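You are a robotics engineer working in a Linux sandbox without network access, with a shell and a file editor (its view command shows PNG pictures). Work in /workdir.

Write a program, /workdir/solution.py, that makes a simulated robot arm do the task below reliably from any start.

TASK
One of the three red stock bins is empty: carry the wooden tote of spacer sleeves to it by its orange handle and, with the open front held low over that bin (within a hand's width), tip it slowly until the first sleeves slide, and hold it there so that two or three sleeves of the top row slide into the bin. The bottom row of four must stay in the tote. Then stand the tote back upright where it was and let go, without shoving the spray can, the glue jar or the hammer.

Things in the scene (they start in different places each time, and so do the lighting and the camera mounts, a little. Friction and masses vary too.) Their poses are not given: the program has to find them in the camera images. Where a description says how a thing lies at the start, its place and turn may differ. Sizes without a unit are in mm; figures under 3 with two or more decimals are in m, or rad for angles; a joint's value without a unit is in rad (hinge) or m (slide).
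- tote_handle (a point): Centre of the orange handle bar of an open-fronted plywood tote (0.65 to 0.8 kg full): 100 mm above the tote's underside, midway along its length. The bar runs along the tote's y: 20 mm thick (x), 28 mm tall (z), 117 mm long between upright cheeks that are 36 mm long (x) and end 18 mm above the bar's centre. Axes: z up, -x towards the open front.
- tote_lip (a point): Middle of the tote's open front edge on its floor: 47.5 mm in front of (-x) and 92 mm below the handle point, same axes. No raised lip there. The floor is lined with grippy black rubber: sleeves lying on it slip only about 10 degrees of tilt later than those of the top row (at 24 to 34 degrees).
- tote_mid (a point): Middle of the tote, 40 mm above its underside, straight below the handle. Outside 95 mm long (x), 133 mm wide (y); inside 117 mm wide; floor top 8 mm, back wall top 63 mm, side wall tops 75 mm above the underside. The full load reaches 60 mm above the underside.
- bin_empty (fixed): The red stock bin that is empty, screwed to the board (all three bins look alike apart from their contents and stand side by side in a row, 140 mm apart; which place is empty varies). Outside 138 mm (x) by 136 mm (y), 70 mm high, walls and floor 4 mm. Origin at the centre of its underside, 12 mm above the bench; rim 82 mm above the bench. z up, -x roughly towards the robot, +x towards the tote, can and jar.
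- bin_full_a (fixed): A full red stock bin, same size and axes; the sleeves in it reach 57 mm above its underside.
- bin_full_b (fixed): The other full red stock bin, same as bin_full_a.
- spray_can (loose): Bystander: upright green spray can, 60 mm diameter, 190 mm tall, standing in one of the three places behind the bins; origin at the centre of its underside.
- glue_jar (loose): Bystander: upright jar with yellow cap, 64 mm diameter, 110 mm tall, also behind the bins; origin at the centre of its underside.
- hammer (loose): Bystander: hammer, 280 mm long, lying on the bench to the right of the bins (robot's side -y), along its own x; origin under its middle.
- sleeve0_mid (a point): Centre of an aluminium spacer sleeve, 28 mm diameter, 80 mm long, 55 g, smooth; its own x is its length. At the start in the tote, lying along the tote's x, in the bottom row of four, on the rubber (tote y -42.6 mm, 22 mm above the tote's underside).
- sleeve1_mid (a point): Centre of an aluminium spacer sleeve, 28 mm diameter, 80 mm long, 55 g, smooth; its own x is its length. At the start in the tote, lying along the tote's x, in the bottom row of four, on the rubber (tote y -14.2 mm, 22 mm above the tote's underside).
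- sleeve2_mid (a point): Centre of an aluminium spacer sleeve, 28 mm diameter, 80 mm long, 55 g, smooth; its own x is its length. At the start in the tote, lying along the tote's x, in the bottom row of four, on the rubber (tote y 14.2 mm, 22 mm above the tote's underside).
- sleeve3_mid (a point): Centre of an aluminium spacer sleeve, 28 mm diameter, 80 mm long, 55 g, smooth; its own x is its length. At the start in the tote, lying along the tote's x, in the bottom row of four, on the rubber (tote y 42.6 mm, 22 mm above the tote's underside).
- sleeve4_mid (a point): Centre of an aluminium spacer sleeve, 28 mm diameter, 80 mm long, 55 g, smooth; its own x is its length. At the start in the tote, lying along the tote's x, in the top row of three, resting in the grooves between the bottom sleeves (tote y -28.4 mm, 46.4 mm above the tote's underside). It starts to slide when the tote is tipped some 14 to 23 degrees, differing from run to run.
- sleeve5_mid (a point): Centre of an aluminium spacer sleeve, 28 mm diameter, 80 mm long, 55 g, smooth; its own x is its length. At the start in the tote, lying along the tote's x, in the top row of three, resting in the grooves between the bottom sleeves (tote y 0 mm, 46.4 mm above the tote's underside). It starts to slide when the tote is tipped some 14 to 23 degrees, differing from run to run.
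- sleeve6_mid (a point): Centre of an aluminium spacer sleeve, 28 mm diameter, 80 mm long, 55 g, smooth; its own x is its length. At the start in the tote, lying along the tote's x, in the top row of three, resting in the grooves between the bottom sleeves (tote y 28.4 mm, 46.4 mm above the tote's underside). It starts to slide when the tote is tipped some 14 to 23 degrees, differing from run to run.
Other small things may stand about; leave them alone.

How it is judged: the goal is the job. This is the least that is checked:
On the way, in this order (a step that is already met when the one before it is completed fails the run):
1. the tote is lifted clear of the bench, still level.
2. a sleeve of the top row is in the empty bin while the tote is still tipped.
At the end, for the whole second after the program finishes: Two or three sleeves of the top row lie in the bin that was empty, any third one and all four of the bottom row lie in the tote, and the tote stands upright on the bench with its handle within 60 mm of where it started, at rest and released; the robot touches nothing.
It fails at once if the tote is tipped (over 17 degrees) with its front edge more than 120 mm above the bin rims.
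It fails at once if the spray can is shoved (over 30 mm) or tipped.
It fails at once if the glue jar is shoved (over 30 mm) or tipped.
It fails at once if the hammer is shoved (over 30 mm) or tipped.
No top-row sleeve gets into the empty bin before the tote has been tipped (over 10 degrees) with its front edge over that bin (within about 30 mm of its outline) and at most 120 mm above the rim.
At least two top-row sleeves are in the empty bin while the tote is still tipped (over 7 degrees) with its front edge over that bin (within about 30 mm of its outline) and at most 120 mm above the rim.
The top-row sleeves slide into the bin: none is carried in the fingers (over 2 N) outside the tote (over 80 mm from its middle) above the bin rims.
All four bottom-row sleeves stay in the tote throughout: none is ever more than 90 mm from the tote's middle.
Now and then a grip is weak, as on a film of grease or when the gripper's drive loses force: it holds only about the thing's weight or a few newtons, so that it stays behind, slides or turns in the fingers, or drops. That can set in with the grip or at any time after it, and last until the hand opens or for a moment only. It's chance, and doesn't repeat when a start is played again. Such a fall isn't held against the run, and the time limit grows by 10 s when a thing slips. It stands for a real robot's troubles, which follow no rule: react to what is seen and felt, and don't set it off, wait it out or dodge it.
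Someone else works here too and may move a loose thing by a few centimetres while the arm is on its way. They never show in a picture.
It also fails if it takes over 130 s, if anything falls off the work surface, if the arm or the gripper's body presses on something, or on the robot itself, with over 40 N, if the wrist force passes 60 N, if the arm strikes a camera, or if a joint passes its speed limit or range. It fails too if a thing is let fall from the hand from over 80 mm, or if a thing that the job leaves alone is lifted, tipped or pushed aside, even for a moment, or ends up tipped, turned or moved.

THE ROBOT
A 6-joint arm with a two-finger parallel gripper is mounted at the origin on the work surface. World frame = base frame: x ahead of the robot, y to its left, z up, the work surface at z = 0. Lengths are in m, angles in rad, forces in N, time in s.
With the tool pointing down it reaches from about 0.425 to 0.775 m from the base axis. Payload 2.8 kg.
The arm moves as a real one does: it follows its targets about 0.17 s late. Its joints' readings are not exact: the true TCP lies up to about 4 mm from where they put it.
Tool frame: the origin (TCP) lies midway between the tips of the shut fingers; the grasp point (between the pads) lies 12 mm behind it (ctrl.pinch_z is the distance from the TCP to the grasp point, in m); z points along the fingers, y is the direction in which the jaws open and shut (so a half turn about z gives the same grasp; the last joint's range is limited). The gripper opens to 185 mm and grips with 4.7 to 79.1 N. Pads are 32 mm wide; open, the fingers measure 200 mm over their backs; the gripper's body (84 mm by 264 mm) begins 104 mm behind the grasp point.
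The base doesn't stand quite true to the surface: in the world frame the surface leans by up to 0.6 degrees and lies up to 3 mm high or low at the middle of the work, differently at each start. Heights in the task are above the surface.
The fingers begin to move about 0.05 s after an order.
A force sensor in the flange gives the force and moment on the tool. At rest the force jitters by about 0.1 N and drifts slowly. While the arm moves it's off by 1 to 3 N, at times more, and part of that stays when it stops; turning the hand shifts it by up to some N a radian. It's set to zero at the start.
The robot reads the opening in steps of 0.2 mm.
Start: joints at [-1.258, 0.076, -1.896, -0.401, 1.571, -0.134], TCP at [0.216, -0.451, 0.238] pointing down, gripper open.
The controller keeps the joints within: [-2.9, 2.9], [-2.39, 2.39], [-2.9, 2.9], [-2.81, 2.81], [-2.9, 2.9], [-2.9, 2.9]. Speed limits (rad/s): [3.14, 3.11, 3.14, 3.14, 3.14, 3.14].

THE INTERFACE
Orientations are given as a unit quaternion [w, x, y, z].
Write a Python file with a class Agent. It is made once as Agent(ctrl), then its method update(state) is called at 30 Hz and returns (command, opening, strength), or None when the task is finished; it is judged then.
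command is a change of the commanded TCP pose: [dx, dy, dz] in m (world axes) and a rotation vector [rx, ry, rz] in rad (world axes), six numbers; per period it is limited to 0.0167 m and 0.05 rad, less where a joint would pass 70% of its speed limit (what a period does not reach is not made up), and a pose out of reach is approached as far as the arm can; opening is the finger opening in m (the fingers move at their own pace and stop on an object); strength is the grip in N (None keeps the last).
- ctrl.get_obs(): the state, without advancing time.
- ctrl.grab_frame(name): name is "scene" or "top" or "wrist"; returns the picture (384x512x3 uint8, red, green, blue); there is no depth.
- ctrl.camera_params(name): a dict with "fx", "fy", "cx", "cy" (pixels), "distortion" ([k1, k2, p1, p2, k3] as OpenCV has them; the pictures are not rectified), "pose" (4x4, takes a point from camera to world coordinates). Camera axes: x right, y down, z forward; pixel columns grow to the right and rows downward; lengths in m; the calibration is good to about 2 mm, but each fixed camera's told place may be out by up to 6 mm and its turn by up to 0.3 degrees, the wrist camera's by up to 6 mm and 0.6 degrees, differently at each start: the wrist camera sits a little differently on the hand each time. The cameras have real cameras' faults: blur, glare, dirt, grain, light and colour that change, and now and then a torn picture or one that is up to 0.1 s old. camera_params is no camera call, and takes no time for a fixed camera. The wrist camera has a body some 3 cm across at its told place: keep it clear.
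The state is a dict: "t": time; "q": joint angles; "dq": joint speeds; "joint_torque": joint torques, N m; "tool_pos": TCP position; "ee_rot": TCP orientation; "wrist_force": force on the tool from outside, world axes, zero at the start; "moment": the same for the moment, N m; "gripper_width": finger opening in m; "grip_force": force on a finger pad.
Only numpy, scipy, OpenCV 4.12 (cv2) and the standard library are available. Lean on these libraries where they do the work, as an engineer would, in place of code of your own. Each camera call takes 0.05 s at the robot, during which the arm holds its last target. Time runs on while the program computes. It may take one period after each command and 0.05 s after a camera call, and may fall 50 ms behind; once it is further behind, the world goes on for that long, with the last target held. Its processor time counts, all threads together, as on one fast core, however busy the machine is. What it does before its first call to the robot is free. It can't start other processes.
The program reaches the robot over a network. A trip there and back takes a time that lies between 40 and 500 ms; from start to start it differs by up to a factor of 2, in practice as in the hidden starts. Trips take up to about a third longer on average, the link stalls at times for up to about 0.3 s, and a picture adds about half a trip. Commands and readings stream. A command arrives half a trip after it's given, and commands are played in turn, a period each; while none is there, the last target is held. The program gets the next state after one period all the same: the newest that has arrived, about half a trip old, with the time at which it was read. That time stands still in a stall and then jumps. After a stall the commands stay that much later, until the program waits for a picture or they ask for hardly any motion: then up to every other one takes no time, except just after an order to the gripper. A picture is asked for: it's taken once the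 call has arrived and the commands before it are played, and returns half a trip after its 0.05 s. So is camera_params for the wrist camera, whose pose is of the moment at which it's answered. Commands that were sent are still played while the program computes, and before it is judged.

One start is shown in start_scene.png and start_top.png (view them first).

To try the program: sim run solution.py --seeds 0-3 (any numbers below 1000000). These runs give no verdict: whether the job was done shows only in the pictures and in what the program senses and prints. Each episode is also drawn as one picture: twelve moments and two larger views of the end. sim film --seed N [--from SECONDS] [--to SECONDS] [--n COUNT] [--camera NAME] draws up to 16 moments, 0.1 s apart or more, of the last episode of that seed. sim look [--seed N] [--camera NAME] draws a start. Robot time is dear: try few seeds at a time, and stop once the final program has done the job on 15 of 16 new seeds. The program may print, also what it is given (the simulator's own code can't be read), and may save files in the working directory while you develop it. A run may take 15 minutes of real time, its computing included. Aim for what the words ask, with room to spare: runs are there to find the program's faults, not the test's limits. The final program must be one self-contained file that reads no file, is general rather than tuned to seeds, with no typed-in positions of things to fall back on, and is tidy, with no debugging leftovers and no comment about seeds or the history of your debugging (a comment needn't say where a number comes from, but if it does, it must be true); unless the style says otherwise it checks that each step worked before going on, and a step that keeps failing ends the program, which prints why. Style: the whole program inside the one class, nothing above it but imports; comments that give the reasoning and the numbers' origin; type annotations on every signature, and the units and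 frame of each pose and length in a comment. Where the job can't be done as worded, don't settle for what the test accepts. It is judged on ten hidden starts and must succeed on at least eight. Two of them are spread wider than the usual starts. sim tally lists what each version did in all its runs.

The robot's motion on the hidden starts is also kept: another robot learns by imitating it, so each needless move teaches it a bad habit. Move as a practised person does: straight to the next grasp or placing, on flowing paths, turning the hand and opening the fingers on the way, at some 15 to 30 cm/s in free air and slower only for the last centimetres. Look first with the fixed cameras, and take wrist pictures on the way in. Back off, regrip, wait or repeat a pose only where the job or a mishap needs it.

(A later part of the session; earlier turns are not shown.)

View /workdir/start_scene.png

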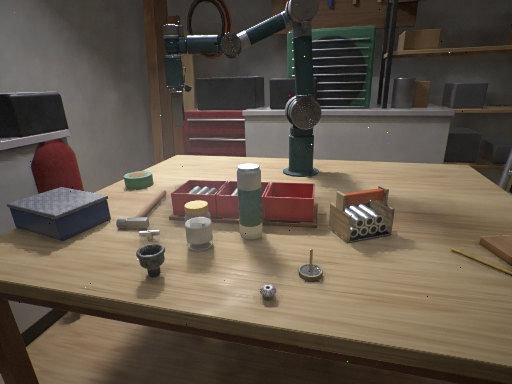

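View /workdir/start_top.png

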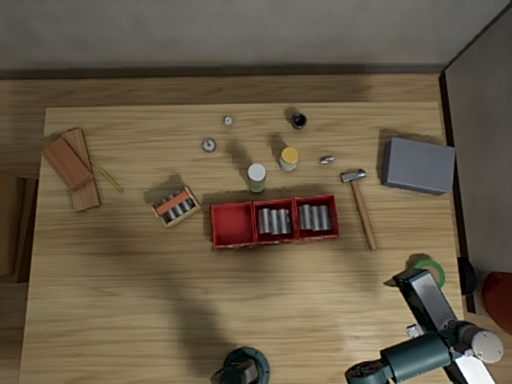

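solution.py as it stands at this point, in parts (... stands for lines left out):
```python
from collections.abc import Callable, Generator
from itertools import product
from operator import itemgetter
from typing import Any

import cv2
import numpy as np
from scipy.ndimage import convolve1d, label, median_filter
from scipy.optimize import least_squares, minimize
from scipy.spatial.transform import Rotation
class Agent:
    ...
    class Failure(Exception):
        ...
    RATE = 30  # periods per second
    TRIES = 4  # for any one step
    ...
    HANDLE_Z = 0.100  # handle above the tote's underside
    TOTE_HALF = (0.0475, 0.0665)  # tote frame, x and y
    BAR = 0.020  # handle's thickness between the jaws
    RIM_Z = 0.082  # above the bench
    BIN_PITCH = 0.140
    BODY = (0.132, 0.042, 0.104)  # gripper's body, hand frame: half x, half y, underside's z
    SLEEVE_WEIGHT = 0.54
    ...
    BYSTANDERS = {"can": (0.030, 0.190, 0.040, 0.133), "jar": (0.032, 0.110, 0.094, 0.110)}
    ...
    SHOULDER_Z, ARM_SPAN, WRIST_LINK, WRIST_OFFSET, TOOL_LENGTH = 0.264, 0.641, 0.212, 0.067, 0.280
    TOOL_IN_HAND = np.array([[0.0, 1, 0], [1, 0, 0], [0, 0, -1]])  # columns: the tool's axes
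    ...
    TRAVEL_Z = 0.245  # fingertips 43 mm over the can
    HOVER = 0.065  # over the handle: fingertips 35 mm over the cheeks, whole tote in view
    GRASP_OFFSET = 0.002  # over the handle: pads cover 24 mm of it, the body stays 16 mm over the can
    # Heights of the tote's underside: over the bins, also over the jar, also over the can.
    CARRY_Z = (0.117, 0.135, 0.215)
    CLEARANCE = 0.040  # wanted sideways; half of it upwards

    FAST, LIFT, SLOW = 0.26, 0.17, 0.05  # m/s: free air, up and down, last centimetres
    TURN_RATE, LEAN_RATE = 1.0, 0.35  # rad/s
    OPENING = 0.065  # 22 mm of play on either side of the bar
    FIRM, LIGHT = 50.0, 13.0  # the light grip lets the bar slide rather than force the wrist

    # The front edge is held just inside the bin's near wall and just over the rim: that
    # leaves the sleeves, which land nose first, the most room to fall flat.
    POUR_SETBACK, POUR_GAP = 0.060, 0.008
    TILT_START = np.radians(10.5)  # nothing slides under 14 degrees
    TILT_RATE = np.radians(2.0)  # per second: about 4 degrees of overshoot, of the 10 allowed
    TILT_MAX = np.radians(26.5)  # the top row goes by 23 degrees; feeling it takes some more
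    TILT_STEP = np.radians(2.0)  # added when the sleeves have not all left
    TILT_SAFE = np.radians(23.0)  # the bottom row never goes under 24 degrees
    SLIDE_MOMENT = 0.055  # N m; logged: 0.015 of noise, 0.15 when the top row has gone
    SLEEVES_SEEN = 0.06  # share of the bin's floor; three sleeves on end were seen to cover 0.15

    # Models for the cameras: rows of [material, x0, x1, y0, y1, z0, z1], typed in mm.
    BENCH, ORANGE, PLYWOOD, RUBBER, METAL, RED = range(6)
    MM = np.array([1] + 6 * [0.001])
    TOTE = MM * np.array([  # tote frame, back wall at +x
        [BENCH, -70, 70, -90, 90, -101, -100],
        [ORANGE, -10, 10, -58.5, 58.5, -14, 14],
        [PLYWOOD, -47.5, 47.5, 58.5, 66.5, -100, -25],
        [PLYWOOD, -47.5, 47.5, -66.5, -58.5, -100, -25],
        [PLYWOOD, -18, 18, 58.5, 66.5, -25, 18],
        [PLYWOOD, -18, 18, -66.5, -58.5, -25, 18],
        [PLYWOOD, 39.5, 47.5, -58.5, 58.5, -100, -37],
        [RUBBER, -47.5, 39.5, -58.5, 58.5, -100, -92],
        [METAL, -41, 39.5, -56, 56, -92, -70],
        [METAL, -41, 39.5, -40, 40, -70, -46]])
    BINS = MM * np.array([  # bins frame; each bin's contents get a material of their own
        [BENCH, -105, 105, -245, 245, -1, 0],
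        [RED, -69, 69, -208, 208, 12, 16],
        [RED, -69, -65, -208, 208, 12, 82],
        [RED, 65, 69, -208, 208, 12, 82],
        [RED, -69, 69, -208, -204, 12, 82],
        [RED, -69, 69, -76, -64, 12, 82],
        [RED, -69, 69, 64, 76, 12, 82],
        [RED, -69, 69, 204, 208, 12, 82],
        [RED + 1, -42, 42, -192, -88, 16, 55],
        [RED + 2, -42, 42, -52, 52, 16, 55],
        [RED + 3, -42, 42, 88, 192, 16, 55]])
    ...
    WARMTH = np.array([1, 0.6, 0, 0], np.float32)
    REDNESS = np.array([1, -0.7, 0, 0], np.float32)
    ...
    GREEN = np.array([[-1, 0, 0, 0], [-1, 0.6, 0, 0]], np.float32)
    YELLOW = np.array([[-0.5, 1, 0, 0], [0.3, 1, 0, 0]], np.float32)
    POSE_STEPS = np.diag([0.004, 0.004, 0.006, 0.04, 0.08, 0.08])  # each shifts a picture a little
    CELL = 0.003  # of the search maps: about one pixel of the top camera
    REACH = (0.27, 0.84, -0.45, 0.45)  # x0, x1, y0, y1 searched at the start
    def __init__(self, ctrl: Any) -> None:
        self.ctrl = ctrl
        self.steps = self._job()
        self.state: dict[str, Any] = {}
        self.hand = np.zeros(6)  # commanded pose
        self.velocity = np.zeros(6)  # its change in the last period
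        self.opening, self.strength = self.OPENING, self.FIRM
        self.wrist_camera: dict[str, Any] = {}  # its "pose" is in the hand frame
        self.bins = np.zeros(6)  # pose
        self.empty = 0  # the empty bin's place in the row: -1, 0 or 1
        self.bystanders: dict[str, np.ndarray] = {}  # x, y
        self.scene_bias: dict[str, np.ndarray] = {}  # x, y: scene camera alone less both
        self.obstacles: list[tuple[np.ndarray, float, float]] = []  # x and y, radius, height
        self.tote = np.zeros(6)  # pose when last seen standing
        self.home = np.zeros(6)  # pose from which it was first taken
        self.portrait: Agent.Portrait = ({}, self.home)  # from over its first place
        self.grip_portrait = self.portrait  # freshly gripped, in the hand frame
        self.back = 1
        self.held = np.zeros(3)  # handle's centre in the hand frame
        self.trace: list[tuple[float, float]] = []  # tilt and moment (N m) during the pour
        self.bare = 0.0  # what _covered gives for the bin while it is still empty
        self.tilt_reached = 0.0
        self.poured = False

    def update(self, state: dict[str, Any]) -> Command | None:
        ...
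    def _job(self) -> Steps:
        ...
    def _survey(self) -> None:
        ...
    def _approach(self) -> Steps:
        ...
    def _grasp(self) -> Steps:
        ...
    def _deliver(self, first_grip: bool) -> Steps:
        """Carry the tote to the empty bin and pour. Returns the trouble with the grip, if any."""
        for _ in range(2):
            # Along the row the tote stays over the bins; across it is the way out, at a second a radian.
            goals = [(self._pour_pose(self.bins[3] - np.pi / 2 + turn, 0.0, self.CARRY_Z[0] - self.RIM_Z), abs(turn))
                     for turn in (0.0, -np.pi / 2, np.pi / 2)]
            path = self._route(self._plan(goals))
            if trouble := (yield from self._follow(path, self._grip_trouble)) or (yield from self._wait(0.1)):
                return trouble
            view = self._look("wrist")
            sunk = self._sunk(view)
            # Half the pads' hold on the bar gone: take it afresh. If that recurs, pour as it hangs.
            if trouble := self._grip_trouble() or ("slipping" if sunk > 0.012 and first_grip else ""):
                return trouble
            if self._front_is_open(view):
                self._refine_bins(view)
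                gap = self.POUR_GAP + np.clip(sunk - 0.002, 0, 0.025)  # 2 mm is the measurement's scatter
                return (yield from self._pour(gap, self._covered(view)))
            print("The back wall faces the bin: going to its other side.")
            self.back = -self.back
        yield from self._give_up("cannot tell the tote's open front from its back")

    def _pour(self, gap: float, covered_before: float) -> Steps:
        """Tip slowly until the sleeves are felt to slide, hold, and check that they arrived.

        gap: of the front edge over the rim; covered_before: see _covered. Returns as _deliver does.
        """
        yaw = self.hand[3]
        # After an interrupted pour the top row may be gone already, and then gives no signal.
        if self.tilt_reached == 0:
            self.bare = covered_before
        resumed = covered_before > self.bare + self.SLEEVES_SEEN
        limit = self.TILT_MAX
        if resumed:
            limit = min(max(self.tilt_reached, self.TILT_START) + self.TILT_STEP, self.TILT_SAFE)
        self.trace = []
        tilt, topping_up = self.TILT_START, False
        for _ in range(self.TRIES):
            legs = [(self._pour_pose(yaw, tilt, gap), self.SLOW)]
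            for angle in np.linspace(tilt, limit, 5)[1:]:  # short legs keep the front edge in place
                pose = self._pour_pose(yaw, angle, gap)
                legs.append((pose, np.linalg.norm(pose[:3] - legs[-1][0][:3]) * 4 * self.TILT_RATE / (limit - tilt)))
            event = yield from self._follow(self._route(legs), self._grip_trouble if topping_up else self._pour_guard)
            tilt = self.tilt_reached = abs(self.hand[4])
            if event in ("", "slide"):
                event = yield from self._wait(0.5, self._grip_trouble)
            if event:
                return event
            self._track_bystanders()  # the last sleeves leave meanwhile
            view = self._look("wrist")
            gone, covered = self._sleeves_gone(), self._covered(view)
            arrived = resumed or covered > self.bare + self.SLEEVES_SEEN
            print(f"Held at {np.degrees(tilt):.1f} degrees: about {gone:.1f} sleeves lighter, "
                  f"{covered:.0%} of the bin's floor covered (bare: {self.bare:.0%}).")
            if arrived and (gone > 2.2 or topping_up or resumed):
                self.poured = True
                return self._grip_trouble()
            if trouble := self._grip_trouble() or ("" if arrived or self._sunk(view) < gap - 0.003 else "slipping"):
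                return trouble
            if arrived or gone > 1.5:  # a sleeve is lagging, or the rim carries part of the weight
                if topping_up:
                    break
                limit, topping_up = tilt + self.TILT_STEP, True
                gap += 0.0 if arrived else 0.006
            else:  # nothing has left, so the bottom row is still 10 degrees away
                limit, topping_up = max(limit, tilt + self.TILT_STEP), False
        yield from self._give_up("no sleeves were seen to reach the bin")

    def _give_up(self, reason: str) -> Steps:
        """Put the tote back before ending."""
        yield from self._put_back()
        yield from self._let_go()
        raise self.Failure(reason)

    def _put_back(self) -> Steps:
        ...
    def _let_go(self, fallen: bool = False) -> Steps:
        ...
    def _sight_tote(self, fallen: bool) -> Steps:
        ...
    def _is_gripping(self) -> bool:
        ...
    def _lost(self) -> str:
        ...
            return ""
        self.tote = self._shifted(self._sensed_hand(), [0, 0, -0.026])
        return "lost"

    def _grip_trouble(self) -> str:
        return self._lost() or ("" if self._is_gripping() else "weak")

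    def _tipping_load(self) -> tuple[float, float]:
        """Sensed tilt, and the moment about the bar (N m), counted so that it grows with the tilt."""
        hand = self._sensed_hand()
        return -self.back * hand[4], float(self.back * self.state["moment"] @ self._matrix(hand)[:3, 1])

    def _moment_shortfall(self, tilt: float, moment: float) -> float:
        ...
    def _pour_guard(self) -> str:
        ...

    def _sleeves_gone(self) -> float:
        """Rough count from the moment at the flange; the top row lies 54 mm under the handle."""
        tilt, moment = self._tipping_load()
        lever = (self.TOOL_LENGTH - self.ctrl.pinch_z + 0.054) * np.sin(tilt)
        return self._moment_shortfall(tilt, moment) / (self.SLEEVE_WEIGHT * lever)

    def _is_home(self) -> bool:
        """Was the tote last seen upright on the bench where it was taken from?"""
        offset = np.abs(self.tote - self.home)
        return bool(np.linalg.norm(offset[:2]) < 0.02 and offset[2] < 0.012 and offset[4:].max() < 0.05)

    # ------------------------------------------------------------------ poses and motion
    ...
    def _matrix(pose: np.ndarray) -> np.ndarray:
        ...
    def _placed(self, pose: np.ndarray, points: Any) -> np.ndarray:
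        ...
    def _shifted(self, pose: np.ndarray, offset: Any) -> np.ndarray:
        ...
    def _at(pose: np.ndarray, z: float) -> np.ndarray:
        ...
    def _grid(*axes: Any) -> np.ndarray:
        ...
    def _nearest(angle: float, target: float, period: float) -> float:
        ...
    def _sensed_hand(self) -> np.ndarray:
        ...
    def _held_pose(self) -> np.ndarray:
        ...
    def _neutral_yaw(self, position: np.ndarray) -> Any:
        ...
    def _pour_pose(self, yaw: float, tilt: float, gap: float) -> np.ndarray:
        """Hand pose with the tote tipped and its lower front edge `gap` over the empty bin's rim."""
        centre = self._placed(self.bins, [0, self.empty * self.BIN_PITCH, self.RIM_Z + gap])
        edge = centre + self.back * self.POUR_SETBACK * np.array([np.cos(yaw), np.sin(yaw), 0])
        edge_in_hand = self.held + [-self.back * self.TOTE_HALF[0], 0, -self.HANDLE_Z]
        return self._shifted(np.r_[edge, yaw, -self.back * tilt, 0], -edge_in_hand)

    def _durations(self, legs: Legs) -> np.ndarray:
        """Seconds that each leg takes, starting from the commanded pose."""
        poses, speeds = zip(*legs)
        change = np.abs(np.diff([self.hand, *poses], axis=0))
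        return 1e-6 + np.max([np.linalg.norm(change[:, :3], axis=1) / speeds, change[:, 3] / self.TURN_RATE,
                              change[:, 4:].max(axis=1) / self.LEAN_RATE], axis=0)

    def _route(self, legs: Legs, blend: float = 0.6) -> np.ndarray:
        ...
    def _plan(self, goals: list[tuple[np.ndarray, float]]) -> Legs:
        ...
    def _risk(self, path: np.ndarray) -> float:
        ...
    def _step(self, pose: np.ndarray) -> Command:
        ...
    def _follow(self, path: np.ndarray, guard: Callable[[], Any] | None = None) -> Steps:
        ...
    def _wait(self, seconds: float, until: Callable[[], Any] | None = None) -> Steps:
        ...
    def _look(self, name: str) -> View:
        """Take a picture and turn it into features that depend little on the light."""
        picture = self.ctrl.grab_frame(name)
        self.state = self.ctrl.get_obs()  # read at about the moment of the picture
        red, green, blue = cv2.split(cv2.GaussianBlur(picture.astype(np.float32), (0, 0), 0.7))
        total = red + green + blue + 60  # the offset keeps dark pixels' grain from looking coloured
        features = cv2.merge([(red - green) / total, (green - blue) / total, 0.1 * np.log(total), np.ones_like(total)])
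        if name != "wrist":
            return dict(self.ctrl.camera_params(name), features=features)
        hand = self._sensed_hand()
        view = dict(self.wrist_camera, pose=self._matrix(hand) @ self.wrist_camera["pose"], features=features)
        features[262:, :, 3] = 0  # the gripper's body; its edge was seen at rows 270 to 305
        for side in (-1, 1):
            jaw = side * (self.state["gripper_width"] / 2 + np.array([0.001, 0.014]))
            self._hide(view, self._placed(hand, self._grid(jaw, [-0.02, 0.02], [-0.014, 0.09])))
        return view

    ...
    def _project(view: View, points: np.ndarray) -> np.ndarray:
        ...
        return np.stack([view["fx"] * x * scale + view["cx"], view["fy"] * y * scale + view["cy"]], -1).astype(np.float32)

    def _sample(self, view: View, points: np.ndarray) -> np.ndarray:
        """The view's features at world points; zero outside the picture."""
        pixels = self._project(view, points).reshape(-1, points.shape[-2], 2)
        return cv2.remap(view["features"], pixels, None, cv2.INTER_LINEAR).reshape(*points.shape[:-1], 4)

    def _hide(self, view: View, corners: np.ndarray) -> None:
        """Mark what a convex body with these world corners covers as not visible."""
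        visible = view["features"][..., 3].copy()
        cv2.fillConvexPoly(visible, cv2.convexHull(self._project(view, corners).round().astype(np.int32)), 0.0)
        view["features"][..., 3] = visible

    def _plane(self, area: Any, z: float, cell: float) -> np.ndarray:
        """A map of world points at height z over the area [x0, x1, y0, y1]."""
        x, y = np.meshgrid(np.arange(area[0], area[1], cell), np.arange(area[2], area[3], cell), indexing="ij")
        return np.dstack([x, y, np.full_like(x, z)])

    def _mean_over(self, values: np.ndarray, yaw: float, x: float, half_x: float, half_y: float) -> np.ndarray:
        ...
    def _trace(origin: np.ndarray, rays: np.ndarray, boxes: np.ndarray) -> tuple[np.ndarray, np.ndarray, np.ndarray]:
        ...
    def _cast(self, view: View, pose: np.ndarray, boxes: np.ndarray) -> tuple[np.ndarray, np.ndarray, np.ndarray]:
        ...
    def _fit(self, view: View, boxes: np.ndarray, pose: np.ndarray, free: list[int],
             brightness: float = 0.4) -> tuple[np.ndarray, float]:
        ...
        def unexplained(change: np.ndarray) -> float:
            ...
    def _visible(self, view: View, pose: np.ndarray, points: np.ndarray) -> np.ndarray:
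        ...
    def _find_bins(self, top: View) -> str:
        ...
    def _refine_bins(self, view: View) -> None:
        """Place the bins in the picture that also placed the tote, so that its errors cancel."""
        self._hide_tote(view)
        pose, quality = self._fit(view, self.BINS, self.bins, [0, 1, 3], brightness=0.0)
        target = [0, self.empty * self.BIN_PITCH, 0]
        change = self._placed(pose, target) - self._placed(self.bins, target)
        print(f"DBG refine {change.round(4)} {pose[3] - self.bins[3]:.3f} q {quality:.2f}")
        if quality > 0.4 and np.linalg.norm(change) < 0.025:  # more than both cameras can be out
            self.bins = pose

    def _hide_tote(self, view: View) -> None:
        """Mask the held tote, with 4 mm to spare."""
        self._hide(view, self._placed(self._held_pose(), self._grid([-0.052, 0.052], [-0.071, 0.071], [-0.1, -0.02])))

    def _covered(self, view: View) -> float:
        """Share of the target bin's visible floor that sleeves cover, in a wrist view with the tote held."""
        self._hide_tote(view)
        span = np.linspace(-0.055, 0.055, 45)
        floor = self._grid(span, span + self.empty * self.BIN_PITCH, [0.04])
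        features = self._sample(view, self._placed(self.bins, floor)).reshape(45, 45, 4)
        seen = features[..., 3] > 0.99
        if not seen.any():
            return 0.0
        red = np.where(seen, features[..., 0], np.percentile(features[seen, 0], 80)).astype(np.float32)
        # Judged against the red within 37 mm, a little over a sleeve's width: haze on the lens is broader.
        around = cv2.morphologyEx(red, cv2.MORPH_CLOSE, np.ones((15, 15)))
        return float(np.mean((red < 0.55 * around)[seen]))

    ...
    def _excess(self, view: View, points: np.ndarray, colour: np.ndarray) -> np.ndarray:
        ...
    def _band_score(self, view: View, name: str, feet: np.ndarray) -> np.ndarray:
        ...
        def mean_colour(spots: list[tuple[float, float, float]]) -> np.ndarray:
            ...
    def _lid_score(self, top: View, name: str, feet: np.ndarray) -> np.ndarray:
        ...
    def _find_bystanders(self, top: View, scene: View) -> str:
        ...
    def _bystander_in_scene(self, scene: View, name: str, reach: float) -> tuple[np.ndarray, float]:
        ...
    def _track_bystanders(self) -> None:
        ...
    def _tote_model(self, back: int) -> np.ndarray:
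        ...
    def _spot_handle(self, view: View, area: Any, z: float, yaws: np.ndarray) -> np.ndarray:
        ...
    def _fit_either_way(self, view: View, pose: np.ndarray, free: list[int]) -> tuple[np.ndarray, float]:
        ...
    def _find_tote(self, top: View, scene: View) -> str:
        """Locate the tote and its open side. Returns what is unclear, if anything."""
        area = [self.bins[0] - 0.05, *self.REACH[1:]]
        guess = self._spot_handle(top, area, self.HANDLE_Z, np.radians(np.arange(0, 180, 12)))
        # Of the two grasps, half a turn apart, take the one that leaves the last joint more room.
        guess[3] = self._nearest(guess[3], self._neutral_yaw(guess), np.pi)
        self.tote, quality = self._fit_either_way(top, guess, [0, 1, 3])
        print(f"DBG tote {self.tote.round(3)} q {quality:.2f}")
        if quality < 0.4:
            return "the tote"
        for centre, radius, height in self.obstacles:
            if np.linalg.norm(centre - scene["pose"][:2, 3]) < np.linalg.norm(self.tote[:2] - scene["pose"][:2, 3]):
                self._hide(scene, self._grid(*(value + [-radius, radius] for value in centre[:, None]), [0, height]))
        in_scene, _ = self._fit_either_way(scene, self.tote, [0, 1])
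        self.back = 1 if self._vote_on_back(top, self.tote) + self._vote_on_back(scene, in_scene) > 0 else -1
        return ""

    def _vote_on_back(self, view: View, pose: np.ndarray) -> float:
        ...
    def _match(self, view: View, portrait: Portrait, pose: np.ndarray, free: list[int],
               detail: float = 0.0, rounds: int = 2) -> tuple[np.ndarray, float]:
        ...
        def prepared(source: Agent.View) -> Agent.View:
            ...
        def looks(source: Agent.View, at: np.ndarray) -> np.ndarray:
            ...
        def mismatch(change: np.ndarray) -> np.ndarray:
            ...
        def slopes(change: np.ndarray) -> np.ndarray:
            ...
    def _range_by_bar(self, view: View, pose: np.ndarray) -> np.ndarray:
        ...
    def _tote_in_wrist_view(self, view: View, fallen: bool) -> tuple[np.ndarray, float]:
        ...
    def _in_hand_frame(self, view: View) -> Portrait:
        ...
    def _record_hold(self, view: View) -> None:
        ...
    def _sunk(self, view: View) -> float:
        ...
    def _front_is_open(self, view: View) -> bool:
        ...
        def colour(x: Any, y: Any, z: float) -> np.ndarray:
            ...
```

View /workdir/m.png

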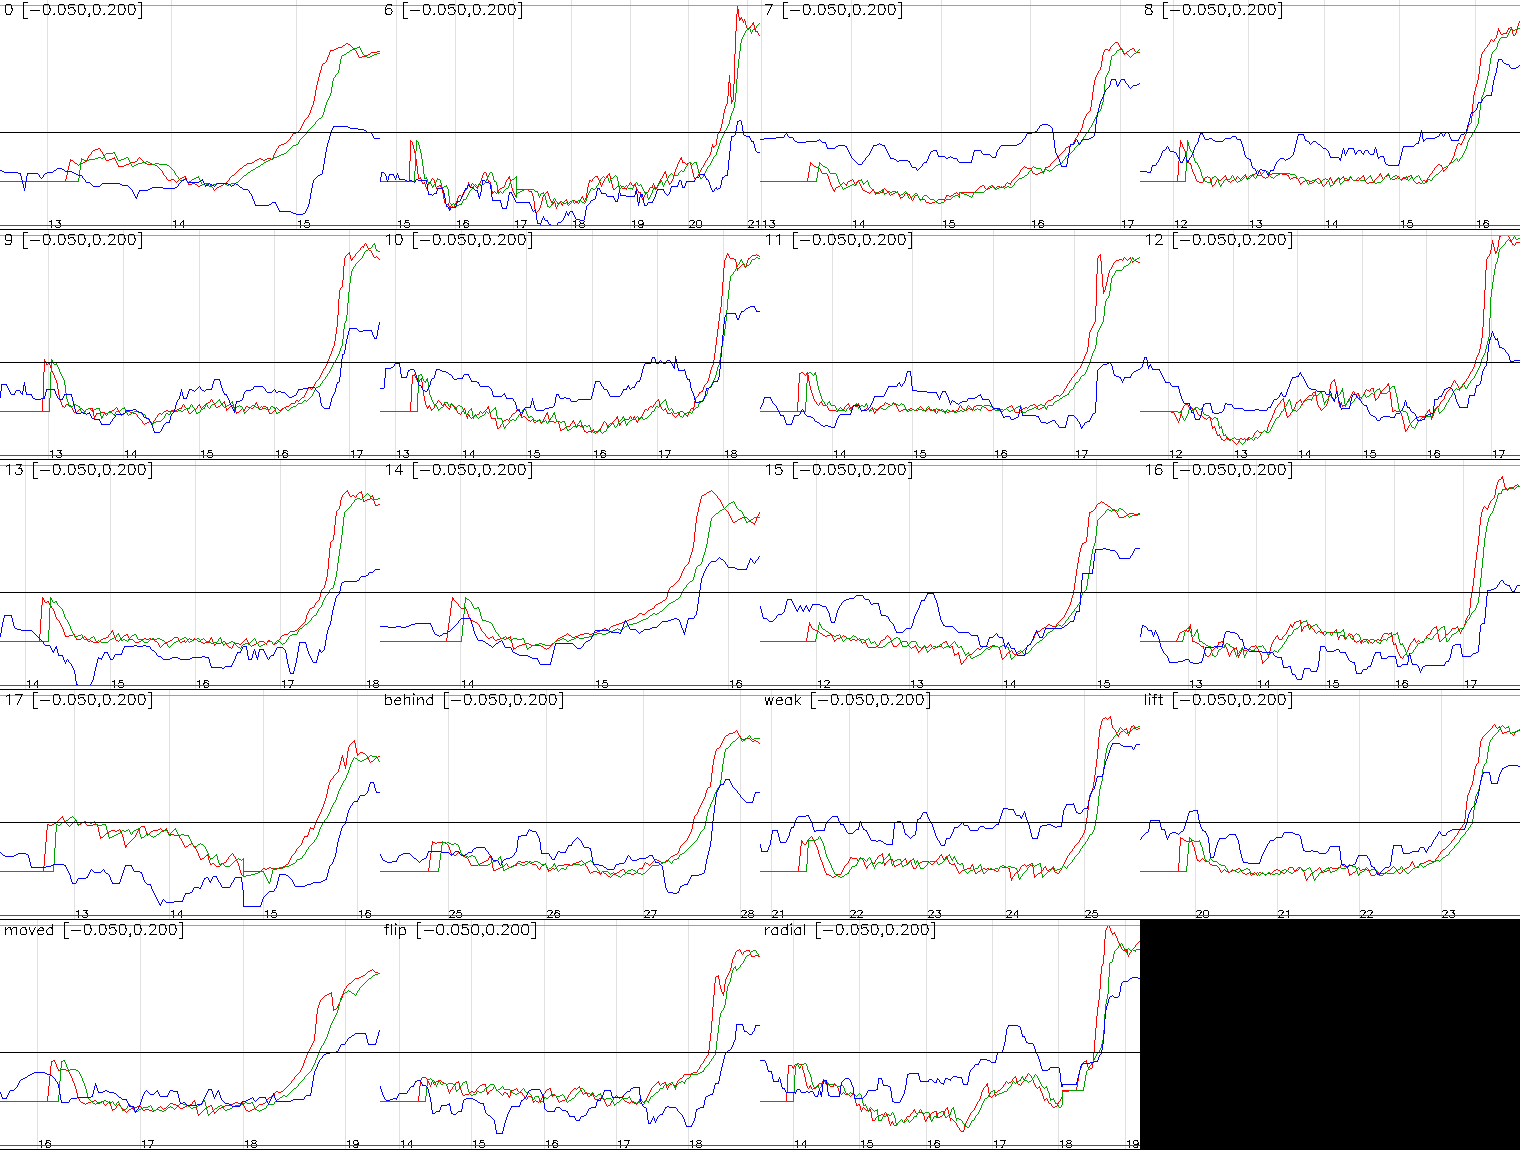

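```bash
cd /workdir; python3 - <<'E'
exec(open('ed.py').read())
cut("        self.trace = []\n        tilt, topping_up","    def _give_up",'''        self.trace, self.tilt_reached, topping_up = [], self.TILT_START, False
        for _ in range(self.TRIES + 2):
            path = self._tipping_path(yaw, self.tilt_reached, limit, gap)
            event = yield from self._follow(path, self._grip_trouble if topping_up else self._pour_guard)
            tilt = self.tilt_reached = max(abs(self.hand[4]), self.TILT_START)
            if event == "rim":  # the tote hangs lower than thought: lift it clear and see whether it is slipping
                print("The tote touches the rim: holding it higher.")
                gap += self.POUR_GAP
                del self.trace[self.LEVEL_READINGS:]
                yield from self._follow(self._route([(self._pour_pose(yaw, tilt, gap), self.SLOW)]))
                if self._sunk(self._look("wrist")) > self.SLIP_LIMIT:
                    return self._lost() or "slipping"
                limit = max(limit, tilt + self.TILT_STEP)
                continue
            if event in ("", "slide"):
                event = yield from self._wait(0.5, self._grip_trouble)
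            if event:
                return event
            self._track_bystanders()  # the last sleeves leave meanwhile
            view = self._look("wrist")
            gone, covered = self._sleeves_gone(), self._covered(view)
            arrived = resumed or covered > self.bare + self.SLEEVES_SEEN
            print(f"Held at {np.degrees(tilt):.1f} degrees: about {gone:.1f} sleeves lighter, "
                  f"{covered:.0%} of the bin's floor covered (bare: {self.bare:.0%}).")
            self.poured = arrived and (gone > 2.2 or topping_up or resumed)
            if (trouble := self._grip_trouble()) or self.poured:
                return trouble
            if arrived or gone > 1.5:  # some have left and one is lagging: a single step more is safe
                if topping_up:
                    break
                limit, topping_up = tilt + self.TILT_STEP, True
            else:  # none has left, so the bottom row is still 10 degrees away
                limit, topping_up = max(limit, tilt + self.TILT_STEP), False
        yield from self._give_up("no sleeves were seen to reach the bin")

''')
rep("    def _durations(",'''    def _tipping_path(self, yaw: float, start: float, end: float, gap: float) -> np.ndarray:
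        """Hand poses that go briskly to tilt `start`, then slowly on to `end`, about the front edge."""
        poses = [self._pour_pose(yaw, tilt, gap) for tilt in np.linspace(start, end, 5)]
        seconds = (end - start) / 4 / self.TILT_RATE  # short legs keep the edge in place
        speeds = [self.SLOW] + [np.linalg.norm((after - before)[:3]) / seconds for before, after in pairwise(poses)]
        return self._route(list(zip(poses, speeds)))

    def _durations(''')
rep("from itertools import product","from itertools import pairwise, product")
cut("    def _tipping_load","    def _is_home",'''    def _tipping_load(self) -> tuple[float, float, float]:
        """Sensed tilt, moment about the bar (N m, counted to grow with the tilt), and upward force."""
        hand = self._sensed_hand()
        moment = self.back * self.state["moment"] @ self._matrix(hand)[:3, 1]
        return -self.back * hand[4], float(moment), float(self.state["wrist_force"][2])

    def _moment_shortfall(self, tilt: float, moment: float) -> float:
        """By how much the moment (N m) is under that of the full tote at this tilt.

        While nothing moves in the tote, it grows from the level reading as sin(tilt). The factor
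        comes from the slow tipping, at least a degree back. Sleeves that slide or leave make it
        fall short; the force alone is too noisy to show them.
        """
        tilts, moments, _ = np.transpose(self.trace)
        level = np.median(moments[:self.LEVEL_READINGS])
        past = (tilts > self.TILT_START + np.radians(0.8)) & (tilts < tilt - np.radians(1.0))
        if past.sum() < 10:
            return 0.0
        return float(level + np.median((moments[past] - level) / np.sin(tilts[past])) * np.sin(tilt) - moment)

    def _pour_guard(self) -> str:
        """Trouble with the grip, 'rim' if the tote rests on the bin, 'slide' once the sleeves move."""
        self.trace.append(self._tipping_load())
        if trouble := self._grip_trouble():
            return trouble
        tilt, moment, force = np.median(self.trace[-5:], axis=0)
        # The whole top row weighs 1.6 N, and in slow motion the force was seen to stray by 2 N.
        if force > np.median(self.trace[:self.LEVEL_READINGS], axis=0)[2] + 4.5:
            return "rim"
        moved_on = tilt > self.tilt_reached + np.radians(1.0)  # since a hold that found nothing
        return "slide" if moved_on and self._moment_shortfall(tilt, moment) > self.SLIDE_MOMENT else ""

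    def _sleeves_gone(self) -> float:
        """Rough count from the moment at the flange; the top row lies 54 mm under the handle."""
        tilt, moment, _ = self._tipping_load()
        lever = (self.TOOL_LENGTH - self.ctrl.pinch_z + 0.054) * np.sin(tilt)
        return self._moment_shortfall(tilt, moment) / (self.SLEEVE_WEIGHT * lever)

''')
rep("    SLIDE_MOMENT = 0.055  # N m; logged: 0.015 of noise, 0.15 when the top row has gone\n","    SLIDE_MOMENT = 0.065  # N m; logged: mostly under 0.03 before, 0.13 to 0.19 once the top row has gone\n    LEVEL_READINGS = 8  # readings come late, so this many of the pour's are from before the tipping\n")
rep("self.trace: list[tuple[float, float]] = []  # tilt and moment (N m) during the pour","self.trace: list[tuple[float, float, float]] = []  # _tipping_load, each period of the pour")
rep("sunk > 0.012 and","sunk > self.SLIP_LIMIT and")
rep("            # Half the pads' hold on the bar gone: take it afresh. If that recurs, pour as it hangs.\n","            # If it has slipped far, take it afresh; should that recur, pour as it hangs.\n")
rep("    FIRM, LIGHT =","    SLIP_LIMIT = 0.012  # half of the pads' hold on the bar\n    FIRM, LIGHT =")
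rep('''                return (yield from self._pour(gap,''','''                if self.tote[2] > self.HANDLE_Z:  # taken from the bins, at a less certain height
                    gap += self.POUR_GAP
                return (yield from self._pour(gap,''')
cut("    def _hide_tote","    def _covered",'''    def _without_tote(self, view: View) -> View:
        """A wrist view with the held tote masked, with 4 mm to spare."""
        corners = self._grid([-0.052, 0.052], [-0.071, 0.071], [-0.1, -0.02])
        return self._masked(view, self._placed(self._held_pose(), corners))

''')
rep("        self._hide_tote(view)\n        pose, quality = self._fit(view,","        pose, quality = self._fit(self._without_tote(view),")
rep("        self._hide_tote(view)\n","")
rep("self._sample(view, self._placed(self.bins, floor))","self._sample(self._without_tote(view), self._placed(self.bins, floor))")
cut("    def _hide(self","    def _plane",'''    def _masked(self, view: View, corners: np.ndarray) -> View:
        """The view with what a convex body (world corners) covers marked as not visible."""
        *colours, visible = cv2.split(view["features"])
        cv2.fillConvexPoly(visible, cv2.convexHull(self._project(view, corners).round().astype(np.int32)), 0.0)
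        return dict(view, features=cv2.merge([*colours, visible]))

''')
s=s.replace("self._hide(view,","view = self._masked(view,").replace("self._hide(scene,","scene = self._masked(scene,")
save()
E
sed -n 1,420p solution.py
```

```text
from collections.abc import Callable, Generator
from itertools import pairwise, product
from operator import itemgetter
from typing import Any

import cv2
import numpy as np
from scipy.ndimage import convolve1d, label, median_filter
from scipy.optimize import least_squares, minimize
from scipy.spatial.transform import Rotation


class Agent:
    """Pours the top row of sleeves from the tote into the empty bin and puts the tote back.

    Units are m, rad, N and s, and the frame is the world's, unless a comment says otherwise.
    A pose is [x, y, z, yaw, pitch, roll] (intrinsic Z-Y-X angles) of one of these frames:
      hand: origin between the pads, x along the jaws' travel, z up the fingers;
      tote: origin at the handle's centre, y along the bar, z up; it is turned like the hand
            that holds it, so the back wall may be on either side (self.back, +1 for +x);
      bins: origin on the bench under the middle bin, y along the row, z up.
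    The job is one generator that yields a command per period.
    """

    Command = tuple[np.ndarray, float, float]  # TCP step (world), opening, strength
    Steps = Generator[Command, None, Any]
    View = dict[str, Any]  # camera parameters and the picture's features
    Portrait = tuple[View, np.ndarray]  # a wrist view and the tote's pose in it
    Legs = list[tuple[np.ndarray, float]]  # hand poses, each with the speed towards it (m/s)

    class Failure(Exception):
        """A step cannot be done: the program ends and prints the reason."""

    RATE = 30  # periods per second
    TRIES = 4  # for any one step

    # Sizes from the task's description.
    HANDLE_Z = 0.100  # handle above the tote's underside
    TOTE_HALF = (0.0475, 0.0665)  # tote frame, x and y
    BAR = 0.020  # handle's thickness between the jaws
    RIM_Z = 0.082  # above the bench
    BIN_PITCH = 0.140
    BODY = (0.132, 0.042, 0.104)  # gripper's body, hand frame: half x, half y, underside's z
    SLEEVE_WEIGHT = 0.54
    # Radius, height, and the coloured band's lower and upper height (judged from pictures).
    BYSTANDERS = {"can": (0.030, 0.190, 0.040, 0.133), "jar": (0.032, 0.110, 0.094, 0.110)}

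    # The arm's links, fitted to logged joint angles and TCP poses.
    SHOULDER_Z, ARM_SPAN, WRIST_LINK, WRIST_OFFSET, TOOL_LENGTH = 0.264, 0.641, 0.212, 0.067, 0.280
    TOOL_IN_HAND = np.array([[0.0, 1, 0], [1, 0, 0], [0, 0, -1]])  # columns: the tool's axes

    # Heights of the hand above the bench.
    TRAVEL_Z = 0.245  # fingertips 43 mm over the can
    HOVER = 0.065  # over the handle: fingertips 35 mm over the cheeks, whole tote in view
    GRASP_OFFSET = 0.002  # over the handle: pads cover 24 mm of it, the body stays 16 mm over the can
    # Heights of the tote's underside: over the bins, also over the jar, also over the can.
    CARRY_Z = (0.117, 0.135, 0.215)
    CLEARANCE = 0.040  # wanted sideways; half of it upwards

    FAST, LIFT, SLOW = 0.26, 0.17, 0.05  # m/s: free air, up and down, last centimetres
    TURN_RATE, LEAN_RATE = 1.0, 0.35  # rad/s
    OPENING = 0.065  # 22 mm of play on either side of the bar
    SLIP_LIMIT = 0.012  # half of the pads' hold on the bar
    FIRM, LIGHT = 50.0, 13.0  # the light grip lets the bar slide rather than force the wrist

    # The front edge is held just inside the bin's near wall and just over the rim: that
    # leaves the sleeves, which land nose first, the most room to fall flat.
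    POUR_SETBACK, POUR_GAP = 0.060, 0.008
    TILT_START = np.radians(10.5)  # nothing slides under 14 degrees
    TILT_RATE = np.radians(2.0)  # per second: about 4 degrees of overshoot, of the 10 allowed
    TILT_MAX = np.radians(26.5)  # the top row goes by 23 degrees; feeling it takes some more
    TILT_STEP = np.radians(2.0)  # added when the sleeves have not all left
    TILT_SAFE = np.radians(23.0)  # the bottom row never goes under 24 degrees
    SLIDE_MOMENT = 0.065  # N m; logged: mostly under 0.03 before, 0.13 to 0.19 once the top row has gone
    LEVEL_READINGS = 8  # readings come late, so this many of the pour's are from before the tipping
    SLEEVES_SEEN = 0.06  # share of the bin's floor; three sleeves on end were seen to cover 0.15

    # Models for the cameras: rows of [material, x0, x1, y0, y1, z0, z1], typed in mm.
    BENCH, ORANGE, PLYWOOD, RUBBER, METAL, RED = range(6)
    MM = np.array([1] + 6 * [0.001])
    TOTE = MM * np.array([  # tote frame, back wall at +x
        [BENCH, -70, 70, -90, 90, -101, -100],
        [ORANGE, -10, 10, -58.5, 58.5, -14, 14],
        [PLYWOOD, -47.5, 47.5, 58.5, 66.5, -100, -25],
        [PLYWOOD, -47.5, 47.5, -66.5, -58.5, -100, -25],
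        [PLYWOOD, -18, 18, 58.5, 66.5, -25, 18],
        [PLYWOOD, -18, 18, -66.5, -58.5, -25, 18],
        [PLYWOOD, 39.5, 47.5, -58.5, 58.5, -100, -37],
        [RUBBER, -47.5, 39.5, -58.5, 58.5, -100, -92],
        [METAL, -41, 39.5, -56, 56, -92, -70],
        [METAL, -41, 39.5, -40, 40, -70, -46]])
    BINS = MM * np.array([  # bins frame; each bin's contents get a material of their own
        [BENCH, -105, 105, -245, 245, -1, 0],
        [RED, -69, 69, -208, 208, 12, 16],
        [RED, -69, -65, -208, 208, 12, 82],
        [RED, 65, 69, -208, 208, 12, 82],
        [RED, -69, 69, -208, -204, 12, 82],
        [RED, -69, 69, -76, -64, 12, 82],
        [RED, -69, 69, 64, 76, 12, 82],
        [RED, -69, 69, 204, 208, 12, 82],
        [RED + 1, -42, 42, -192, -88, 16, 55],
        [RED + 2, -42, 42, -52, 52, 16, 55],
        [RED + 3, -42, 42, 88, 192, 16, 55]])
    # Colours as weights on a view's features (red - green, green - blue, brightness, visible).
    WARMTH = np.array([1, 0.6, 0, 0], np.float32)
    REDNESS = np.array([1, -0.7, 0, 0], np.float32)
    # Of these the weaker row counts, so that neither yellow nor blue passes for green.
    GREEN = np.array([[-1, 0, 0, 0], [-1, 0.6, 0, 0]], np.float32)
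    YELLOW = np.array([[-0.5, 1, 0, 0], [0.3, 1, 0, 0]], np.float32)
    POSE_STEPS = np.diag([0.004, 0.004, 0.006, 0.04, 0.08, 0.08])  # each shifts a picture a little
    CELL = 0.003  # of the search maps: about one pixel of the top camera
    REACH = (0.27, 0.84, -0.45, 0.45)  # x0, x1, y0, y1 searched at the start

    def __init__(self, ctrl: Any) -> None:
        self.ctrl = ctrl
        self.steps = self._job()
        self.state: dict[str, Any] = {}
        self.hand = np.zeros(6)  # commanded pose
        self.velocity = np.zeros(6)  # its change in the last period
        self.opening, self.strength = self.OPENING, self.FIRM
        self.wrist_camera: dict[str, Any] = {}  # its "pose" is in the hand frame
        self.bins = np.zeros(6)  # pose
        self.empty = 0  # the empty bin's place in the row: -1, 0 or 1
        self.bystanders: dict[str, np.ndarray] = {}  # x, y
        self.scene_bias: dict[str, np.ndarray] = {}  # x, y: scene camera alone less both
        self.obstacles: list[tuple[np.ndarray, float, float]] = []  # x and y, radius, height
        self.tote = np.zeros(6)  # pose when last seen standing
        self.home = np.zeros(6)  # pose from which it was first taken
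        self.portrait: Agent.Portrait = ({}, self.home)  # from over its first place
        self.grip_portrait = self.portrait  # freshly gripped, in the hand frame
        self.back = 1
        self.held = np.zeros(3)  # handle's centre in the hand frame
        self.trace: list[tuple[float, float, float]] = []  # _tipping_load, each period of the pour
        self.bare = 0.0  # what _covered gives for the bin while it is still empty
        self.tilt_reached = 0.0
        self.poured = False

    def update(self, state: dict[str, Any]) -> Command | None:
        self.state = state
        try:
            return next(self.steps, None)
        except self.Failure as failure:
            print(f"Stopped: {failure}")
            return None

    # ------------------------------------------------------------------ the job

    def _job(self) -> Steps:
        """Pick, pour, put back; after a slip, pick again and go on with what is left."""
        self.hand = self._sensed_hand()
        self._survey()
        yield from self._approach()
        for attempt in range(self.TRIES):
            yield from self._grasp()
            trouble = "" if self.poured else (yield from self._deliver(first_grip=attempt == 0))
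            if trouble != "lost":
                trouble = (yield from self._put_back()) or trouble
            if trouble:
                print(f"Grip {trouble} at {self.state['t']:.1f} s: looking for the tote.")
            yield from self._let_go(fallen=trouble == "lost")
            if self.poured and self._is_home():
                print("Done: sleeves poured, tote back in its place.")
                return
        raise self.Failure("the tote keeps slipping")

    def _survey(self) -> None:
        """Find everything with the fixed cameras, and learn the wrist camera's mount."""
        self.wrist_camera = dict(self.ctrl.camera_params("wrist"))
        self.wrist_camera["pose"] = np.linalg.inv(self._matrix(self.hand)) @ self.wrist_camera["pose"]
        for _ in range(self.TRIES):
            top, scene = self._look("top"), self._look("scene")
            missing = self._find_bins(top) or self._find_bystanders(top, scene) or self._find_tote(top, scene)
            if not missing:
                return
        raise self.Failure(f"cannot make out {missing}")

    def _approach(self) -> Steps:
        """Cross over everything, turning the hand, and curve down to just over the handle."""
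        hover = self.tote + [0, 0, self.HOVER, 0, 0, 0]
        yield from self._follow(self._route([(self._at(hover, self.TRAVEL_Z), self.FAST), (hover, self.LIFT)]))
        view = yield from self._sight_tote(fallen=False)
        self.home, self.portrait = self.tote.copy(), (view, self.tote.copy())

    def _grasp(self) -> Steps:
        """Come down astride the bar and grip it; check the width and the force."""
        for _ in range(self.TRIES):
            self.held = np.array([0, 0, -self.GRASP_OFFSET])
            grasp = self._shifted(self.tote, -self.held)
            legs = [(self._shifted(grasp, [0, 0, 0.045]), self.LIFT / 2),
                    (self._shifted(grasp, [0, 0, 0.012]), self.LIFT / 2), (grasp, self.SLOW)]
            yield from self._follow(self._route(legs, blend=0.4))
            self.opening, self.strength = 0.0, self.FIRM
            yield self._step(self.hand)
            self._track_bystanders()  # the fingers close meanwhile
            yield from self._wait(1.0, self._is_gripping)
            if self._is_gripping():
                self._record_hold(self._look("wrist"))
                if self.tote[2] > self.HANDLE_Z + 0.012:  # fallen onto the bins: straight up before levelling
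                    yield from self._follow(self._route([(self.hand + [0, 0, 0.045, 0, 0, 0], self.LIFT)]), self._lost)
                return
            print(f"No firm grip (width {self.state['gripper_width']:.3f} m, {self.state['grip_force']:.0f} N): again.")
            yield from self._let_go()
        raise self.Failure("cannot get a firm grip on the handle")

    def _deliver(self, first_grip: bool) -> Steps:
        """Carry the tote to the empty bin and pour. Returns the trouble with the grip, if any."""
        for _ in range(2):
            # Along the row the tote stays over the bins; across it is the way out, at a second a radian.
            goals = [(self._pour_pose(self.bins[3] - np.pi / 2 + turn, 0.0, self.CARRY_Z[0] - self.RIM_Z), abs(turn))
                     for turn in (0.0, -np.pi / 2, np.pi / 2)]
            path = self._route(self._plan(goals))
            if trouble := (yield from self._follow(path, self._grip_trouble)) or (yield from self._wait(0.1)):
                return trouble
            view = self._look("wrist")
            sunk = self._sunk(view)
            # If it has slipped far, take it afresh; should that recur, pour as it hangs.
            if trouble := self._grip_trouble() or ("slipping" if sunk > self.SLIP_LIMIT and first_grip else ""):
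                return trouble
            if self._front_is_open(view):
                self._refine_bins(view)
                gap = self.POUR_GAP + np.clip(sunk - 0.002, 0, 0.025)  # 2 mm is the measurement's scatter
                if self.tote[2] > self.HANDLE_Z:  # taken from the bins, at a less certain height
                    gap += self.POUR_GAP
                return (yield from self._pour(gap, self._covered(view)))
            print("The back wall faces the bin: going to its other side.")
            self.back = -self.back
        yield from self._give_up("cannot tell the tote's open front from its back")

    def _pour(self, gap: float, covered_before: float) -> Steps:
        """Tip slowly until the sleeves are felt to slide, hold, and check that they arrived.

        gap: of the front edge over the rim; covered_before: see _covered. Returns as _deliver does.
        """
        yaw = self.hand[3]
        # After an interrupted pour the top row may be gone already, and then gives no signal.
        if self.tilt_reached == 0:
            self.bare = covered_before
        resumed = covered_before > self.bare + self.SLEEVES_SEEN
        limit = self.TILT_MAX
        if resumed:
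            limit = min(max(self.tilt_reached, self.TILT_START) + self.TILT_STEP, self.TILT_SAFE)
        self.trace, self.tilt_reached, topping_up = [], self.TILT_START, False
        for _ in range(self.TRIES + 2):
            path = self._tipping_path(yaw, self.tilt_reached, limit, gap)
            event = yield from self._follow(path, self._grip_trouble if topping_up else self._pour_guard)
            tilt = self.tilt_reached = max(abs(self.hand[4]), self.TILT_START)
            if event == "rim":  # the tote hangs lower than thought: lift it clear and see whether it is slipping
                print("The tote touches the rim: holding it higher.")
                gap += self.POUR_GAP
                del self.trace[self.LEVEL_READINGS:]
                yield from self._follow(self._route([(self._pour_pose(yaw, tilt, gap), self.SLOW)]))
                if self._sunk(self._look("wrist")) > self.SLIP_LIMIT:
                    return self._lost() or "slipping"
                limit = max(limit, tilt + self.TILT_STEP)
                continue
            if event in ("", "slide"):
                event = yield from self._wait(0.5, self._grip_trouble)
            if event:
                return event
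            self._track_bystanders()  # the last sleeves leave meanwhile
            view = self._look("wrist")
            gone, covered = self._sleeves_gone(), self._covered(view)
            arrived = resumed or covered > self.bare + self.SLEEVES_SEEN
            print(f"Held at {np.degrees(tilt):.1f} degrees: about {gone:.1f} sleeves lighter, "
                  f"{covered:.0%} of the bin's floor covered (bare: {self.bare:.0%}).")
            self.poured = arrived and (gone > 2.2 or topping_up or resumed)
            if (trouble := self._grip_trouble()) or self.poured:
                return trouble
            if arrived or gone > 1.5:  # some have left and one is lagging: a single step more is safe
                if topping_up:
                    break
                limit, topping_up = tilt + self.TILT_STEP, True
            else:  # none has left, so the bottom row is still 10 degrees away
                limit, topping_up = max(limit, tilt + self.TILT_STEP), False
        yield from self._give_up("no sleeves were seen to reach the bin")

    def _give_up(self, reason: str) -> Steps:
        """Put the tote back before ending."""
        yield from self._put_back()
        yield from self._let_go()
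        raise self.Failure(reason)

    def _put_back(self) -> Steps:
        """Level the tote, carry it home and lower it until the bench takes its weight."""
        down = self._shifted(self.home, -self.held - [0, 0, 0.001])
        legs = self._plan([(down + [0, 0, 0.015, 0, 0, 0], 0.0)])
        path = self._route(legs + [(down, self.SLOW)])
        landing = max(np.flatnonzero(path[:, 2] > down[2] + 0.035), default=0)
        if (yield from self._follow(path[:landing], self._lost)):
            return "lost"
        self.strength = self.LIGHT
        forces = []
        for pose in path[landing:]:
            if self._lost():
                return "lost"
            forces.append(self.state["wrist_force"][2])
            yield self._step(pose)
        # The readings come late, so these were taken in the air. The tote weighs 4.7 N or more.
        borne = np.median(forces) + 3.0
        for period in range(2 * self.RATE):
            # A tote that hangs low lands early; 8 N more is beyond the sensor's error in motion.
            margin = 0.0 if self._sensed_hand()[2] < down[2] + 0.004 else 8.0
            if self.state["wrist_force"][2] > borne + margin:
                return ""
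            if self._lost():
                return "lost"
            creep = 0.008 / self.RATE if period > 0.6 * self.RATE else 0.0
            yield self._step(self.hand - [0, 0, creep, 0, 0, 0])
        return ""  # 11 mm lower than expected and no weight on the hand: the picture will tell

    def _let_go(self, fallen: bool = False) -> Steps:
        """Open, go to where the wrist camera sees the whole tote, and find it."""
        self.opening = self.OPENING
        if fallen:  # self.tote is where the handle was when it left the fingers
            z = max(self.hand[2], self.tote[2] + self.HOVER)
            legs = [(self._at(self.hand, z), self.LIFT), (self._at(self.tote, z), self.LIFT)]
        else:
            self.tote = self._shifted(self.hand, self.held)
            yield from self._wait(0.25)  # the pads leave the bar within 0.15 s
            legs = [(self._shifted(self.hand, [0, 0, self.HOVER]), self.LIFT)]
        yield from self._follow(self._route(legs, blend=0.4))
        yield from self._sight_tote(fallen or self.tote[2] > self.HANDLE_Z + 0.012)

    def _sight_tote(self, fallen: bool) -> Steps:
        """Find the tote with the wrist camera; if it has moved, look again from over it. Returns the view."""
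        for _ in range(self.TRIES + 1):
            yield from self._wait(0.1)
            view = self._look("wrist")
            pose, quality = self._tote_in_wrist_view(view, fallen)
            print(f"DBG sight {pose.round(4)} q {quality:.2f} d {(pose - self.tote).round(4)}")
            if quality < 0.45:
                continue
            self.tote, hover = pose, self._shifted(pose, [0, 0, self.HOVER])
            # The top camera's place for it was seen to be up to 11 mm and 0.06 rad out.
            if np.linalg.norm(hover[:3] - self.hand[:3]) < 0.016 and np.abs(hover - self.hand)[3:].max() < 0.12:
                return view
            if np.abs(pose[4:]).max() > 0.55:
                raise self.Failure("the tote has toppled")
            legs = [(np.r_[hover[:2], max(self.hand[2], hover[2]), hover[3:]], self.LIFT), (hover, self.LIFT)]
            yield from self._follow(self._route(legs, blend=0.4))
        raise self.Failure("the tote is not to be seen standing under the hand")

    # ------------------------------------------------------------------ checks by feel

    def _is_gripping(self) -> bool:
        return abs(self.state["gripper_width"] - self.BAR) < 0.004 and self.state["grip_force"] > 0.6 * self.FIRM

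    def _lost(self) -> str:
        """'lost' once the jaws have shut on nothing; notes where that happened."""
        if self.state["gripper_width"] > 0.6 * self.BAR:
            return ""
        self.tote = self._shifted(self._sensed_hand(), [0, 0, -0.026])
        return "lost"

    def _grip_trouble(self) -> str:
        return self._lost() or ("" if self._is_gripping() else "weak")

    def _tipping_load(self) -> tuple[float, float, float]:
        """Sensed tilt, moment about the bar (N m, counted to grow with the tilt), and upward force."""
        hand = self._sensed_hand()
        moment = self.back * self.state["moment"] @ self._matrix(hand)[:3, 1]
        return -self.back * hand[4], float(moment), float(self.state["wrist_force"][2])

    def _moment_shortfall(self, tilt: float, moment: float) -> float:
        """By how much the moment (N m) is under that of the full tote at this tilt.

        While nothing moves in the tote, it grows from the level reading as sin(tilt). The factor
        comes from the slow tipping, at least a degree back. Sleeves that slide or leave make it
        fall short; the force alone is too noisy to show them.
        """
        tilts, moments, _ = np.transpose(self.trace)
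        level = np.median(moments[:self.LEVEL_READINGS])
        past = (tilts > self.TILT_START + np.radians(0.8)) & (tilts < tilt - np.radians(1.0))
        if past.sum() < 10:
            return 0.0
        return float(level + np.median((moments[past] - level) / np.sin(tilts[past])) * np.sin(tilt) - moment)

    def _pour_guard(self) -> str:
        """Trouble with the grip, 'rim' if the tote rests on the bin, 'slide' once the sleeves move."""
        self.trace.append(self._tipping_load())
        if trouble := self._grip_trouble():
            return trouble
        tilt, moment, force = np.median(self.trace[-5:], axis=0)
        # The whole top row weighs 1.6 N, and in slow motion the force was seen to stray by 2 N.
        if force > np.median(self.trace[:self.LEVEL_READINGS], axis=0)[2] + 4.5:
            return "rim"
        moved_on = tilt > self.tilt_reached + np.radians(1.0)  # since a hold that found nothing
        return "slide" if moved_on and self._moment_shortfall(tilt, moment) > self.SLIDE_MOMENT else ""

    def _sleeves_gone(self) -> float:
        """Rough count from the moment at the flange; the top row lies 54 mm under the handle."""
        tilt, moment, _ = self._tipping_load()
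        lever = (self.TOOL_LENGTH - self.ctrl.pinch_z + 0.054) * np.sin(tilt)
        return self._moment_shortfall(tilt, moment) / (self.SLEEVE_WEIGHT * lever)

    def _is_home(self) -> bool:
        """Was the tote last seen upright on the bench where it was taken from?"""
        offset = np.abs(self.tote - self.home)
        return bool(np.linalg.norm(offset[:2]) < 0.02 and offset[2] < 0.012 and offset[4:].max() < 0.05)

    # ------------------------------------------------------------------ poses and motion

    @staticmethod
    def _matrix(pose: np.ndarray) -> np.ndarray:
        """4x4 transform from the pose's frame to the world."""
        matrix = np.eye(4)
        matrix[:3, :3] = Rotation.from_euler("ZYX", pose[3:]).as_matrix()
        matrix[:3, 3] = pose[:3]
        return matrix

    def _placed(self, pose: np.ndarray, points: Any) -> np.ndarray:
        """Points in the pose's frame, taken to the world."""
        return np.asarray(points) @ self._matrix(pose)[:3, :3].T + pose[:3]

    def _shifted(self, pose: np.ndarray, offset: Any) -> np.ndarray:
        """The pose moved by an offset in its own frame."""
        return np.r_[self._placed(pose, offset), pose[3:]]

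    @staticmethod
    def _at(pose: np.ndarray, z: float) -> np.ndarray:
```

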